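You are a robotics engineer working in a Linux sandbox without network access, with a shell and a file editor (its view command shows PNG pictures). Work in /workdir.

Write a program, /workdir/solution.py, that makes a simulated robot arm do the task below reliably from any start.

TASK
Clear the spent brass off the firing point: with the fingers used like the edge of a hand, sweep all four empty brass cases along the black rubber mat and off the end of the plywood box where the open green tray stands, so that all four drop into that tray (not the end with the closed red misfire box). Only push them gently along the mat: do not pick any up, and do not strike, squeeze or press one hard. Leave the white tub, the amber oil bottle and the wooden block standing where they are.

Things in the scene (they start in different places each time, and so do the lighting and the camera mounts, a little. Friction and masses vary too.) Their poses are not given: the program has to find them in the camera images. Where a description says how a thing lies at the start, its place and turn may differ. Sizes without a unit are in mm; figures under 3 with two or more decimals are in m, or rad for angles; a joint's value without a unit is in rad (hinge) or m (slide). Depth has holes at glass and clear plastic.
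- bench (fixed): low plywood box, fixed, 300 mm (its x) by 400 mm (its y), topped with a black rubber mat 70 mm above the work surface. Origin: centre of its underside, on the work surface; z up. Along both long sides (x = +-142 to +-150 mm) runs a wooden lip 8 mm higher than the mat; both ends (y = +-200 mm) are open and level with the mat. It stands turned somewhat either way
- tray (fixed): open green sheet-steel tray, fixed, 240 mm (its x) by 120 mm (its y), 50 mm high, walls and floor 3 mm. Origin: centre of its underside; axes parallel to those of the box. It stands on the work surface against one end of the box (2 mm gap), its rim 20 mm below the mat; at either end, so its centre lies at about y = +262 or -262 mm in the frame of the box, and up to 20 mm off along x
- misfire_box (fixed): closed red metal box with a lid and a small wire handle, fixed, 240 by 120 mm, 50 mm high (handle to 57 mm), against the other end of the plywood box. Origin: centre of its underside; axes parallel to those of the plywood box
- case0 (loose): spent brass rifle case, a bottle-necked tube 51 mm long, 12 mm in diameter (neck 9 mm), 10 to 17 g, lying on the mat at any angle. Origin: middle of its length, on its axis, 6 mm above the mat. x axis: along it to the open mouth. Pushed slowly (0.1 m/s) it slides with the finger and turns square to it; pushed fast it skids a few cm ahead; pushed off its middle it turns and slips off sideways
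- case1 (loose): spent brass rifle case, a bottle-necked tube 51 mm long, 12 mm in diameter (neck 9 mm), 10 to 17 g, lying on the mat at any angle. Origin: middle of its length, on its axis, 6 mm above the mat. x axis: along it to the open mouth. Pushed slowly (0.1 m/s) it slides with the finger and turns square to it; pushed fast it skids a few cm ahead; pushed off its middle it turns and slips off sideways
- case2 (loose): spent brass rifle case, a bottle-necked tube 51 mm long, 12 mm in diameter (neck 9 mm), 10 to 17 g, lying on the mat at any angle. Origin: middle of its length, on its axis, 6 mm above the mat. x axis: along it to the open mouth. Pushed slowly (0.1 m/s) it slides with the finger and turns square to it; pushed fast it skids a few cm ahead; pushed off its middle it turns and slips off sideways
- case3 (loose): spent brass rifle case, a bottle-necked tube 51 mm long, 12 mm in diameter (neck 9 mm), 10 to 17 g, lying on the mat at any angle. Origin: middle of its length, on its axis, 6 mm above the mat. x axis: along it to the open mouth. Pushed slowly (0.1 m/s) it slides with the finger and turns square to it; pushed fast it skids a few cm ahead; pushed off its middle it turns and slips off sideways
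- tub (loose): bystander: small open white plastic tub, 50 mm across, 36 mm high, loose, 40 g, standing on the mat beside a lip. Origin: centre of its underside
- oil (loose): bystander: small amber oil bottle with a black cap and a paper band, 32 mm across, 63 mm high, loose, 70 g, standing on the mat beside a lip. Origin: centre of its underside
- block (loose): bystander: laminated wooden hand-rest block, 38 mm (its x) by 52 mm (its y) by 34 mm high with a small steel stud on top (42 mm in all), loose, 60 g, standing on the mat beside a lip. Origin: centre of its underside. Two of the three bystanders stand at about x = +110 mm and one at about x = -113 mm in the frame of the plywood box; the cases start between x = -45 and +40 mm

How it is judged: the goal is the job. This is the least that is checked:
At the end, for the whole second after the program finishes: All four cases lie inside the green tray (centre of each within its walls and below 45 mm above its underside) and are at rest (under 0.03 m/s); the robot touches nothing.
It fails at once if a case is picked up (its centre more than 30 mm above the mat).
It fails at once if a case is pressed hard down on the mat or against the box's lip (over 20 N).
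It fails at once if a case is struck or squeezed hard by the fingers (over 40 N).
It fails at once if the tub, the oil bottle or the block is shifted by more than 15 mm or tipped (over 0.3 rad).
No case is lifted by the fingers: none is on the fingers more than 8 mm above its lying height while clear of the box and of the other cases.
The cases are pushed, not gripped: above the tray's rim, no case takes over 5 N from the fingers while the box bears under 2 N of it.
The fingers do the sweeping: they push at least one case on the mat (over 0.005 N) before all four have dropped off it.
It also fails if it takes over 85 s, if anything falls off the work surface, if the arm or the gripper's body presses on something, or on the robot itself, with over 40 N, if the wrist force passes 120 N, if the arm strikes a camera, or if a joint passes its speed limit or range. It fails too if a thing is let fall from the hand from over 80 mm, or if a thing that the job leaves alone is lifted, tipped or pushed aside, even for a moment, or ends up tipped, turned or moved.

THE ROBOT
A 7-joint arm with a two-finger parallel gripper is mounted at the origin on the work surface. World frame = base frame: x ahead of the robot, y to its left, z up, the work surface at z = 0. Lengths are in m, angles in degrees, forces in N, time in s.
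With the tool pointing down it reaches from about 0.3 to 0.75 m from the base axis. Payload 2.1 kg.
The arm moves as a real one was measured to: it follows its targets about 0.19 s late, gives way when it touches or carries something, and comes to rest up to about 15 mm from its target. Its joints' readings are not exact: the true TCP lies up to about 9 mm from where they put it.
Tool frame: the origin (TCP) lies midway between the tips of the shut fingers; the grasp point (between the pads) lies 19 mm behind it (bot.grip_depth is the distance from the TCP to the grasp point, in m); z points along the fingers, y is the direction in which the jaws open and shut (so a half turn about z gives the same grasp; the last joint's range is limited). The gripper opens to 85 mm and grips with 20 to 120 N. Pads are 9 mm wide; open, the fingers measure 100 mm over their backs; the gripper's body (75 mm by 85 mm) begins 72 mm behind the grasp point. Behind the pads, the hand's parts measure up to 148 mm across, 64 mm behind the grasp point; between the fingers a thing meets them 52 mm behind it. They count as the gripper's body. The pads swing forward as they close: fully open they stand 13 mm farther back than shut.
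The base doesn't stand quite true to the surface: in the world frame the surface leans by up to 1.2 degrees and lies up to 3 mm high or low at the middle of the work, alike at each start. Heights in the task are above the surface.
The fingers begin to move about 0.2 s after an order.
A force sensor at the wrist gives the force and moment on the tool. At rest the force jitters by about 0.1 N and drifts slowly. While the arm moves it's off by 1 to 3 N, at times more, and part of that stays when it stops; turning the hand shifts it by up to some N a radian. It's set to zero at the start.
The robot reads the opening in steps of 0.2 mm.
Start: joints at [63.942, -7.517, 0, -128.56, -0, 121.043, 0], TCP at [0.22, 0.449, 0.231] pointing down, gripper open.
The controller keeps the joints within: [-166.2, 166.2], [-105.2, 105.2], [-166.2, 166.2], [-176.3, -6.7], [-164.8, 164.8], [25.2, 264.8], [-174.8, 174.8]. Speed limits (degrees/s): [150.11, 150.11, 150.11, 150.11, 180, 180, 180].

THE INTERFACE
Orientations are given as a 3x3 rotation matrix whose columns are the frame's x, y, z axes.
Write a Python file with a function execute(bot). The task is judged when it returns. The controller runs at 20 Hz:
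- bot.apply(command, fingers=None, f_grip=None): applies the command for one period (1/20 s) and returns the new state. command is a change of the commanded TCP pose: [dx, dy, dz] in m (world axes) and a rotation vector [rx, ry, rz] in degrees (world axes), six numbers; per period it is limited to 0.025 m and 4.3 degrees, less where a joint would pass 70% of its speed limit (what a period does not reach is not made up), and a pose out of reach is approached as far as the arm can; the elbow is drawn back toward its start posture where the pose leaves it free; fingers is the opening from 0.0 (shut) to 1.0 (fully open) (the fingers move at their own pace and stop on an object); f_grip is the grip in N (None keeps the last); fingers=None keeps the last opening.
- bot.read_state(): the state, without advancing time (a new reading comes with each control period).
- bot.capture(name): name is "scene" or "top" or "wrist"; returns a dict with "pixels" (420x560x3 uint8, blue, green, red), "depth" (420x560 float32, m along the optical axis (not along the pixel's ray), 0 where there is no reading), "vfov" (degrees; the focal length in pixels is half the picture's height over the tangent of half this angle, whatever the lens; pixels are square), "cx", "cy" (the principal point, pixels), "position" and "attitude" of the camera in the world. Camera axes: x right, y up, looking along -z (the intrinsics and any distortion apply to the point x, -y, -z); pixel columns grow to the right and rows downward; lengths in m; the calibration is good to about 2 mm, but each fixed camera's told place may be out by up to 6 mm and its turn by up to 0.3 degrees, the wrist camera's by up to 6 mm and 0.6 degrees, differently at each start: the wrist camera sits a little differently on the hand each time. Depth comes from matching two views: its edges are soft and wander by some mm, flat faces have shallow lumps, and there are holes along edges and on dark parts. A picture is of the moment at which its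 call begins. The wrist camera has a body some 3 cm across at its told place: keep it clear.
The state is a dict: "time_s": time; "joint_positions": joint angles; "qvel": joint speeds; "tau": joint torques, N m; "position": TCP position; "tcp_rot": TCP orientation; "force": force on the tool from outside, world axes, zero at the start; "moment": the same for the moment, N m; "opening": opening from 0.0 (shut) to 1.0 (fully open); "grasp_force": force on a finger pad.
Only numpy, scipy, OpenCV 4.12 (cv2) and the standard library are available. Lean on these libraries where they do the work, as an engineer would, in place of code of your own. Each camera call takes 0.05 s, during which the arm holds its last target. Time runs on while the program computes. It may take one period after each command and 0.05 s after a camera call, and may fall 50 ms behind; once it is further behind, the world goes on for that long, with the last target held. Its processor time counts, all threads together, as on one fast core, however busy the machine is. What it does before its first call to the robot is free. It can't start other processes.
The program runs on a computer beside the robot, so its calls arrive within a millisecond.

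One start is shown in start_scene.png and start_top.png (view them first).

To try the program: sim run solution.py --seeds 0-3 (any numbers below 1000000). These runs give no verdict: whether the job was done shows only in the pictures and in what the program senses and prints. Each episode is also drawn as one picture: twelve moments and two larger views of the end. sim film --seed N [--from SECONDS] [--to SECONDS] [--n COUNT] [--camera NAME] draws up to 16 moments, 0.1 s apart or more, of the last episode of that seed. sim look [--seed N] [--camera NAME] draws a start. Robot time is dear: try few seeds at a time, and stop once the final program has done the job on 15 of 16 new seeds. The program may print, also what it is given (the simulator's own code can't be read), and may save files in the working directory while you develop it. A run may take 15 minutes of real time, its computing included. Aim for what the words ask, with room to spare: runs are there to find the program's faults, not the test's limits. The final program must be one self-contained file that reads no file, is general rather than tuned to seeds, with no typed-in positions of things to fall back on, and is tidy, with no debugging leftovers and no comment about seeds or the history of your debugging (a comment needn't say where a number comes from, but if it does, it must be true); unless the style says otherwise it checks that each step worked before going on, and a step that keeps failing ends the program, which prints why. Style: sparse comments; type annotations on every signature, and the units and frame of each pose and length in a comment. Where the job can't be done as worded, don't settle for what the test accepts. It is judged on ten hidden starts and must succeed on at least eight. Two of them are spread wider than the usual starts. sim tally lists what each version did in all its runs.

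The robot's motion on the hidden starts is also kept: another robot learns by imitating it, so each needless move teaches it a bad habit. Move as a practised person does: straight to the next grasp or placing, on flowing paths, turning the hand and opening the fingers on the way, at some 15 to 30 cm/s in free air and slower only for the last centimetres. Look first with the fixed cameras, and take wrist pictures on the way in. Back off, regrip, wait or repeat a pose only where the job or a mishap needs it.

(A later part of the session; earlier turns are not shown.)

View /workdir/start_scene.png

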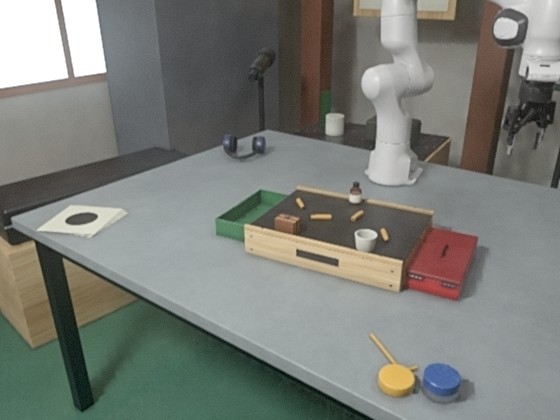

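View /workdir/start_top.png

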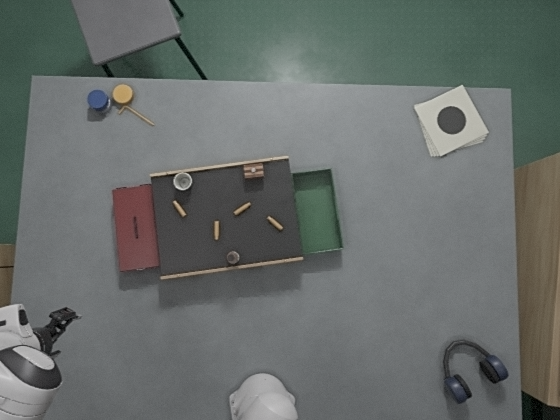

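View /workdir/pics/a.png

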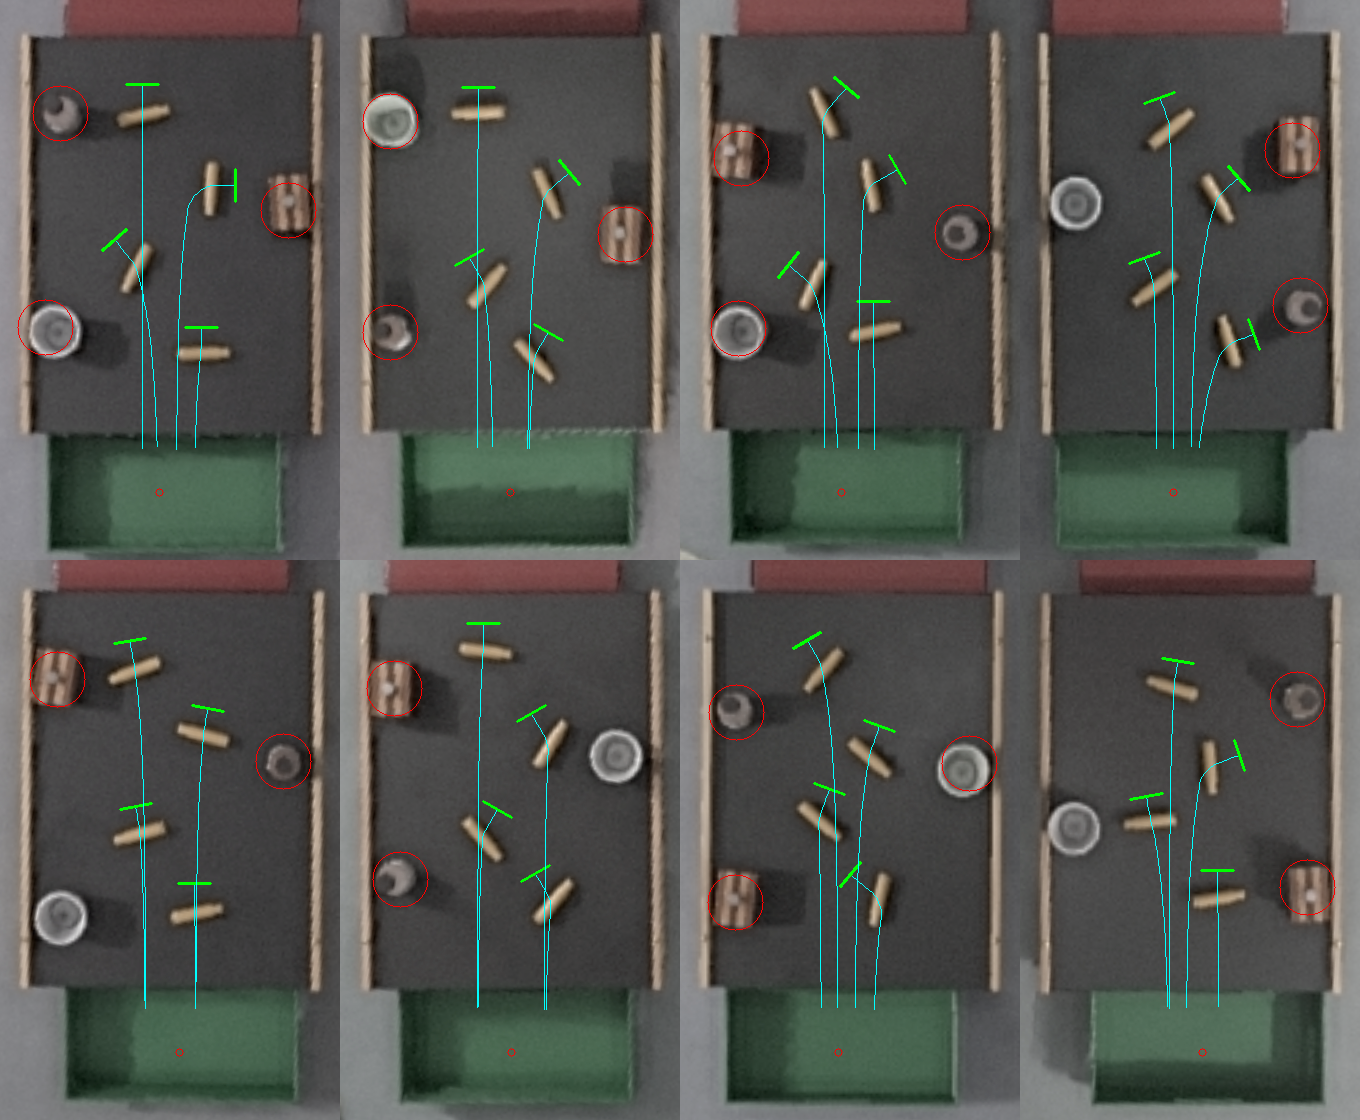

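```bash
cd /workdir; cat > tr.py <<'E'
from mock import *
import sys
np.set_printoptions(precision=1,suppress=True)
S.Arm.GAIN,S.Arm.INTEGRAL_GAIN,S.Arm.DAMPING=2,5,.12
old=S.Arm.step
def st(a,p):
    old(a,p)
    if 2.5<a.time<9.5 and round(a.time*20)%2==0: print('%.2f'%a.time,p[:3]*1e3,round(np.degrees(p[3])),a.tip*1e3,(a.tip-a.due()[:3])*1e3,a.trim[:3]@a.mat.axes*1e3)
S.Arm.step=st
trial('data/g_0.42407.pkl',P1)
E
python3 tr.py
```

```text
2.60 [74.6 22.6 60.7] -29 [102.1 -10.1  71.3] [ 2.  -0.8  0.7] [-19.3  14.   -4.7]
2.70 [57.8 43.4 53.4] -30 [85.2 13.2 64.9] [2.1 1.2 0.8] [-20.3  14.2  -5.1]
2.80 [43.8 60.9 46.3] -30 [68.2 35.7 58.1] [2.1 2.5 1.1] [-21.4  13.4  -5.5]
2.90 [33.6 73.6 39.9] -30 [51.6 55.9 50.9] [1.2 3.1 1.2] [-22.4  12.1  -6.1]
3.00 [27.4 81.3 34.2] -30 [37.2 74.  43.2] [-1.1  6.1  0.2] [-22.5  10.3  -6.6]
3.10 [25.7 83.6 30. ] -30 [28.3 86.4 35.3] [-1.8  8.3 -1.7] [-21.8   6.9  -6.5]
3.20 [25.7 83.6 26.5] -30 [24.4 91.6 28.9] [-1.6  8.5 -2.7] [-21.4   4.8  -5.9]
3.30 [25.7 83.6 19.5] -30 [23.6 90.3 24.4] [-2.1  6.7 -3.8] [-20.5   0.6  -4.3]
3.40 [25.7 83.6 12.5] -30 [19.9 85.6 23.8] [-5.8  2.   0.8] [-19.1  -2.2  -2.7]
3.50 [25.7 83.7  5.7] -30 [15.7 82.1 22.5] [-9.9 -1.4  6.5] [-15.6  -2.7  -3.9]
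3.60 [27.4 86.6  3. ] -30 [15.8 82.2 15.7] [-9.9 -1.3  6.7] [-10.5  -1.9  -7.3]
3.70 [30.2 91.4  3. ] -30 [19.5 85.1  7.6] [-6.8  0.4  3.8] [ -5.9  -1.5 -10.5]
3.80 [32.9 96.1  3. ] -30 [23.8 88.1  2.1] [-5.  -0.9 -0.9] [ -2.8  -1.6 -11.7]
3.90 [ 35.7 100.9   3. ] -30 [29.2 93.3 -0.9] [-2.3 -0.4 -3.9] [ -0.6  -1.1 -10.8]
4.00 [ 38.1 105.5   3. ] -28 [33.8 98.1 -1.1] [-0.6 -0.5 -4.1] [ 0.3 -1.  -8.8]
4.10 [ 39.6 109.5   3. ] -20 [ 35.9 101.   -0. ] [-1.1 -2.3 -3. ] [ 0.5 -0.5 -6.8]
4.20 [ 40.3 113.1   3. ] -13 [ 37.7 106.    1.1] [-1.3 -1.6 -1.9] [ 1.2  0.6 -5.4]
4.30 [ 40.7 116.7   3. ] -6 [ 39.6 110.6   1.4] [-0.4 -0.6 -1.6] [ 1.7  1.3 -4.5]
4.40 [ 40.6 120.6   3. ] 1 [ 40.6 113.9   1.5] [ 0.1 -1.  -1.5] [ 1.9  1.6 -3.8]
4.50 [ 40.1 127.2   3. ] 4 [ 42.1 118.3   0.7] [ 1.4 -0.2 -2.3] [ 1.7  2.1 -2.9]
4.60 [ 39.4 137.    3. ] 4 [ 44.1 124.1  -0.8] [ 3.7  0.8 -3.8] [ 0.7  2.  -1.6]
4.70 [ 38.8 147.    3. ] 3 [ 45.2 131.3  -1.2] [ 5.5 -0.7 -4.2] [-0.5  1.9 -0.5]
4.80 [ 38.3 157.    3. ] 3 [ 42.1 144.    2.1] [ 3.   2.  -0.9] [-3.   2.1  1.2]
4.90 [ 37.8 166.9   3. ] 3 [ 39.4 154.4   4. ] [0.9 2.4 1. ] [-4.2  0.8  1.3]
5.00 [ 37.4 176.9   3. ] 2 [ 37.  159.9   4. ] [-1. -2.  1.] [-4.3  0.2  0.8]
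5.10 [ 37.  186.9   3. ] 2 [ 36.6 168.1   3.4] [-1.  -3.8  0.4] [-3.8  1.5  0.4]
5.20 [ 36.7 196.9   3. ] 2 [ 37.1 180.    3. ] [-0.1 -2.  -0. ] [-3.4  3.3  0.3]
5.30 [ 36.4 206.9   3. ] 2 [ 37.1 192.2   3.1] [0.2 0.3 0.1] [-3.4  3.9  0.3]
5.40 [ 36.2 216.4   3. ] 1 [ 36.8 203.2   3.3] [0.2 1.3 0.3] [-3.5  3.6  0.2]
5.50 [ 36.  219.4   6.5] 2 [ 36.7 212.5   3.3] [0.4 0.6 0.3] [-3.6  3.   0.1]
5.60 [ 34.8 214.6  16.2] 3 [ 36.6 219.    4.1] [ 0.5 -0.8  1.1] [-3.9  2.9 -0.1]
5.70 [ 31.8 202.1  26.1] 6 [ 36.3 221.2   6.5] [ 0.7  3.3 -4.7] [-4.1  2.8 -0.1]
5.80 [ 26.9 182.2  34.8] 9 [ 35.9 213.5  11.2] [  2.4   4.1 -10.1] [-4.7  0.9  3.1]
6.00 [ 14.1 129.6  45.5] 16 [ 27.4 178.2  33.5] [ 3.5  8.4 -4.9] [-7.2 -2.8  9.6]
6.10 [  7.5 102.4  47.6] 20 [ 17.6 149.6  42.1] [ 0.2  6.5 -1.7] [-8.6 -7.1 11.5]
6.20 [ 0.9 75.3 47.6] 24 [  9.7 117.3  46.2] [-1.1  1.3 -0.6] [-8.4 -9.7 12.2]
6.30 [-4.9 51.6 45.5] 27 [ 4.1 88.8 48.3] [-0.  -0.1  0.5] [ -8.  -10.   12.4]
6.40 [-9.2 34.1 41.7] 29 [-2.5 63.7 51. ] [-0.3  0.9  4.2] [ -8.  -10.1  11.8]
6.50 [-11.8  23.3  36.3] 30 [-8.5 41.7 50. ] [-1.3 -0.4  6.2] [ -7.7 -10.5   9.3]
6.60 [-12.7  19.9  30.1] 30 [-10.7  26.1  44.2] [-0.  -1.7  5. ] [ -7.1 -10.1   6.3]
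6.70 [-12.7  19.9  26.6] 30 [-9.9 17.8 36.3] [ 2.5 -2.9  3.1] [-7.4 -9.6  5.3]
6.80 [-12.7  19.9  19.6] 30 [-11.2  16.3  30.3] [ 1.4 -3.6  1.9] [-8.7 -8.   3.8]
6.90 [-12.7  19.9  12.6] 30 [-16.2  16.5  27.2] [-3.6 -3.4  4.1] [-8.9 -6.2  2.9]
7.00 [-12.7  20.    5.8] 30 [-19.1  17.   24.1] [-6.4 -3.   8. ] [-6.6 -4.5  0.3]
7.10 [-14.4  22.9   3. ] 30 [-18.7  17.8  17.2] [-6.  -2.2  8.1] [-3.4 -3.1 -3.9]
7.20 [-17.1  27.7   3. ] 30 [-17.5  19.4   9.4] [-4.3 -1.6  5.5] [-0.5 -2.2 -7.7]
7.30 [-19.9  32.4   3. ] 30 [-16.7  22.1   3.4] [-0.9 -3.2  0.4] [ 1.3 -1.2 -9.9]
7.40 [-22.6  37.2   3. ] 30 [-15.7  27.   -0.6] [ 2.8 -3.1 -3.6] [ 1.2  0.4 -9.5]
7.50 [-25.1  41.8   3. ] 28 [-19.2  33.8  -0.4] [ 2.1 -1.1 -3.4] [-0.3  1.8 -7.6]
7.60 [-26.5  45.8   3. ] 20 [-23.5  40.    1. ] [ 0.5  0.4 -2. ] [-1.   2.  -6.1]
7.70 [-27.3  49.4   3. ] 13 [-25.3  44.5   1.2] [ 0.6  0.5 -1.8] [-1.3  1.8 -5.2]
7.80 [-27.8  53.4   3. ] 6 [-26.2  49.2   1.1] [ 0.8  1.6 -1.9] [-1.6  1.4 -4.3]
7.90 [-28.2  60.6   3. ] 3 [-27.   53.9   1.3] [ 0.6  2.7 -1.7] [-2.1  0.4 -3.3]
8.00 [-28.7  70.5   3. ] 3 [-27.6  57.6   1.5] [ 0.4  1.5 -1.5] [-2.3 -0.8 -2.5]
8.10 [-29.1  80.5   3. ] 2 [-27.4  61.7   1.7] [ 1.  -3.9 -1.3] [-2.5 -1.  -1.8]
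8.20 [-29.5  90.5   3. ] 2 [-28.5  66.9   2.2] [ 0.4 -8.6 -0.8] [-2.8  0.6 -1.5]
8.30 [-29.8 100.5   3. ] 2 [-30.7  78.7   3. ] [-1.4 -6.9 -0. ] [-2.7  5.1 -1.3]
8.40 [-30.1 110.5   3. ] 2 [-30.7  96.3   2.9] [-1.1  0.8 -0.1] [-1.9  7.5 -1.3]
8.50 [-30.4 120.5   3. ] 1 [-29.2 110.2   2.4] [ 0.8  4.7 -0.6] [-1.7  6.4 -1.2]
8.60 [-30.6 130.5   3. ] 1 [-29.3 118.6   2.5] [ 0.9  3.1 -0.5] [-2.1  4.2 -0.9]
8.70 [-30.8 140.5   3. ] 1 [-30.4 126.8   3. ] [0.1 1.3 0. ] [-2.5  2.9 -0.7]
8.80 [-31.  150.5   3. ] 1 [-31.1 135.2   3.1] [-0.4 -0.3  0.1] [-2.5  2.5 -0.7]
8.90 [-31.2 160.5   3. ] 1 [-31.1 144.3   2.9] [-0.2 -1.2 -0.1] [-2.4  2.6 -0.7]
9.00 [-31.3 170.5   3. ] 1 [-31.2 154.5   2.9] [-0.1 -1.  -0.1] [-2.3  3.3 -0.6]
9.10 [-31.4 180.5   3. ] 1 [-31.3 165.4   3. ] [-0.1 -0.1  0. ] [-2.3  3.7 -0.6]
9.20 [-31.5 190.5   3. ] 1 [-31.2 176.2   3. ] [0.2 0.7 0. ] [-2.2  3.6 -0.6]
9.30 [-31.6 200.5   3. ] 1 [-31.1 186.5   3. ] [0.4 1.  0. ] [-2.3  3.2 -0.6]
9.40 [-31.7 210.4   3. ] 0 [-31.2 196.5   3.1] [0.4 1.  0.1] [-2.5  2.7 -0.6]
```

```bash
cd /workdir; cat > plant2.py <<'E'
import pickle,numpy as np
from plant import pose,ik,Q0,Ro
from idn import fk
np.set_printoptions(precision=3,suppress=True,linewidth=200)
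H=.01
LM=[(4.97,[0,0,-.05]),(.65,[0,-.03,0]),(3.2,[.028,.04,-.066]),(3.6,[-.053,.104,.027]),(1.2,[-.012,.04,-.04]),(1.67,[.06,-.014,-.01]),(1.9,[0,0,.13])]
from idn import DH
def mass(q):
    T=np.eye(4);ax=[];og=[];M=np.zeros((7,7))
    for i,((a,d,al),t) in enumerate(zip(DH,q)):
        ca,sa=np.cos(al*np.pi/2),np.sin(al*np.pi/2);c,s=np.cos(t),np.sin(t)
        T=T@np.array([[c,-s,0,a],[s*ca,c*ca,-sa,-d*sa],[s*sa,c*sa,ca,d*ca],[0,0,0,1]]);ax.append(T[:3,2]);og.append(T[:3,3])
        p=T[:3,3]+T[:3,:3]@LM[i][1];Jv=np.cross(ax,p-np.array(og)).T;A=np.array(ax).T
        M[:i+1,:i+1]+=LM[i][0]*Jv.T@Jv+.01*A.T@A
    return M+.1*np.eye(7)
def jac(q,L):
    T,ax,og=fk(q);p=T[:3,3]+T[:3,2]*L
    return np.r_[np.cross(ax,p-og).T,ax.T]
KQ=np.array([40,30,50,25,35,25,10.]);DQ=np.array([4,6,5,5,3,2,1.])
def mats(X,q,J,M):
    # X: B x n ; f7, visc7, kx, kr, dx, dr, mscale
    Jt,Jr=J[:3].T@J[:3],J[3:].T@J[3:]
    K=np.diag(KQ)+X[:,14,None,None]*Jt+X[:,15,None,None]*Jr
    D=X[:,7:14,None]*np.eye(7)+X[:,16,None,None]*Jt+X[:,17,None,None]*Jr
    return K,D,X[:,18,None,None]*M
def adv(q,v,u,K,D,M,f,lam):
    A=M+H*D;b=(M@v[...,None])[...,0]+H*(K@(u-q)[...,None])[...,0];v=v.copy()
    for it in range(5):
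        for j in range(7):
            r=b[:,j]-(A[:,j]*v).sum(1)+A[:,j,j]*v[:,j];v[:,j]=np.sign(r)*np.maximum(abs(r)-H*f[:,j],0)/A[:,j,j]
    return q+H*v,v
if __name__=="__main__":
  import multiprocessing as mp
  L=pickle.load(open('data/e1.pkl','rb'))['log'];t=np.array([s['time_s'] for s in L]);Q=np.radians([s['joint_positions'] for s in L])
  def job(a):
    k,dl,Lf=a;qc=Q[0].copy();QC=[]
    for s in L: qc=ik(qc,s['cp'],s['cR'],k);QC.append(qc)
    QC=np.array(QC);ts=np.arange(t[0]-.05,t[-1]+H,H);ii=np.clip(np.searchsorted(t-.05+dl,ts+1e-6)-1,0,None);U=QC[ii];idx=np.clip(np.round((t-ts[0])/H).astype(int)-1,0,len(ts)-1)
    JM=[(jac(q,Lf),mass(q)) for q in Q];JT=np.array([pose(q)[2] for q in Q])
    def sim(X):
        q=np.tile(Q[0],(len(X),1));v=q*0;o=[];last=-1
        for u,i in zip(U,ii):
            if i!=last: K,D,M=mats(X,Q[i],*JM[i]);last=i
            q,v=adv(q,v,u,K,D,M,X[:,:7],0);o.append(q)
        e=np.array(o)[idx]-Q[:,None];c=np.einsum('tij,tbj->bti',JT,e)*np.r_[[1e3]*3,[200]*3]
        return np.concatenate([c,e.transpose(1,0,2)[...,2:3]*60],2)
    X=np.r_[[.8,1,.7,1.2,.7,.4,.5],DQ*1.5,400,15,37,2,1]
    for it in range(7):
        dx=.04*X+.003;r=sim(np.vstack([X,X+np.diag(dx)]));G=(r[1:]-r[0]).reshape(len(X),-1).T
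        X=np.maximum(X-dx*np.clip(np.linalg.solve(G.T@G+.3*np.eye(len(X)),G.T@r[0].ravel()),-12,12),.01)
    return a,r[0].std(0),X
  with mp.Pool(4) as p:
    for r in p.imap(job,[(k,dl,Lf) for k in (.03,.036) for dl in (.0,.04) for Lf in (.107,.298)]): print(*r,sep='\n   ')
E
time OMP_NUM_THREADS=1 python3 plant2.py
```

```text
(0.03, 0.0, 0.107)
   [0.647 1.364 1.578 0.785 0.66  0.826 1.801]
   [  0.241   1.074   0.01    1.111   0.955   0.87    0.573   4.628   8.475   6.196   5.81    6.925   2.776   2.31  503.895  26.252 105.509   5.976   2.626]
(0.03, 0.0, 0.298)
   [1.334 1.544 1.573 0.591 0.664 1.099 1.897]
   [  0.343   0.566   0.01    0.801   0.893   0.85    0.328   9.107   7.801  11.136   7.798   7.334   3.884   2.297 183.198  10.136  32.02    2.23    1.291]
(0.03, 0.04, 0.107)
   [0.667 1.131 1.466 0.75  0.599 0.569 1.807]
   [  0.144   1.083   0.01    1.116   0.981   0.89    0.576   3.446   7.642   4.15    5.102   5.416   1.859   2.    511.366  28.041  87.104   5.264   1.932]
(0.03, 0.04, 0.298)
   [1.173 1.337 1.469 0.572 0.598 0.759 1.897]
   [  0.258   0.563   0.01    0.801   0.908   0.86    0.326   7.978   6.876   8.917   6.838   5.689   2.632   1.926 174.521  10.28   23.565   1.863   0.93 ]
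(0.036, 0.0, 0.107)
   [0.624 1.163 1.515 0.632 0.568 0.759 0.758]
   [  0.677   1.003   0.168   1.047   0.983   0.843   0.556   6.696   8.418   9.84    6.813   6.365   2.973   2.245 461.651  24.028  90.393   5.51    2.469]
(0.036, 0.0, 0.298)
   [1.308 1.553 1.551 0.584 0.641 1.043 0.759]
   [  0.462   0.549   0.046   0.831   0.925   0.833   0.331   9.685   7.737  12.024   8.323   7.18    4.526   2.271 187.419   8.888  31.242   1.947   1.301]
(0.036, 0.04, 0.107)
   [0.659 0.914 1.407 0.61  0.514 0.462 0.767]
   [  0.536   0.996   0.179   1.038   1.005   0.869   0.556   5.661   7.525   7.675   6.017   4.833   1.844   1.922 450.346  25.369  70.568   4.799   1.769]
(0.036, 0.04, 0.298)
   [1.151 1.351 1.446 0.602 0.572 0.701 0.768]
   [  0.371   0.543   0.048   0.838   0.945   0.842   0.329   8.344   6.835   9.634   7.086   5.393   3.3     1.895 175.254   9.052  22.475   1.636   0.928]

real	0m14.296s
user	0m48.125s
sys	0m0.461s
```

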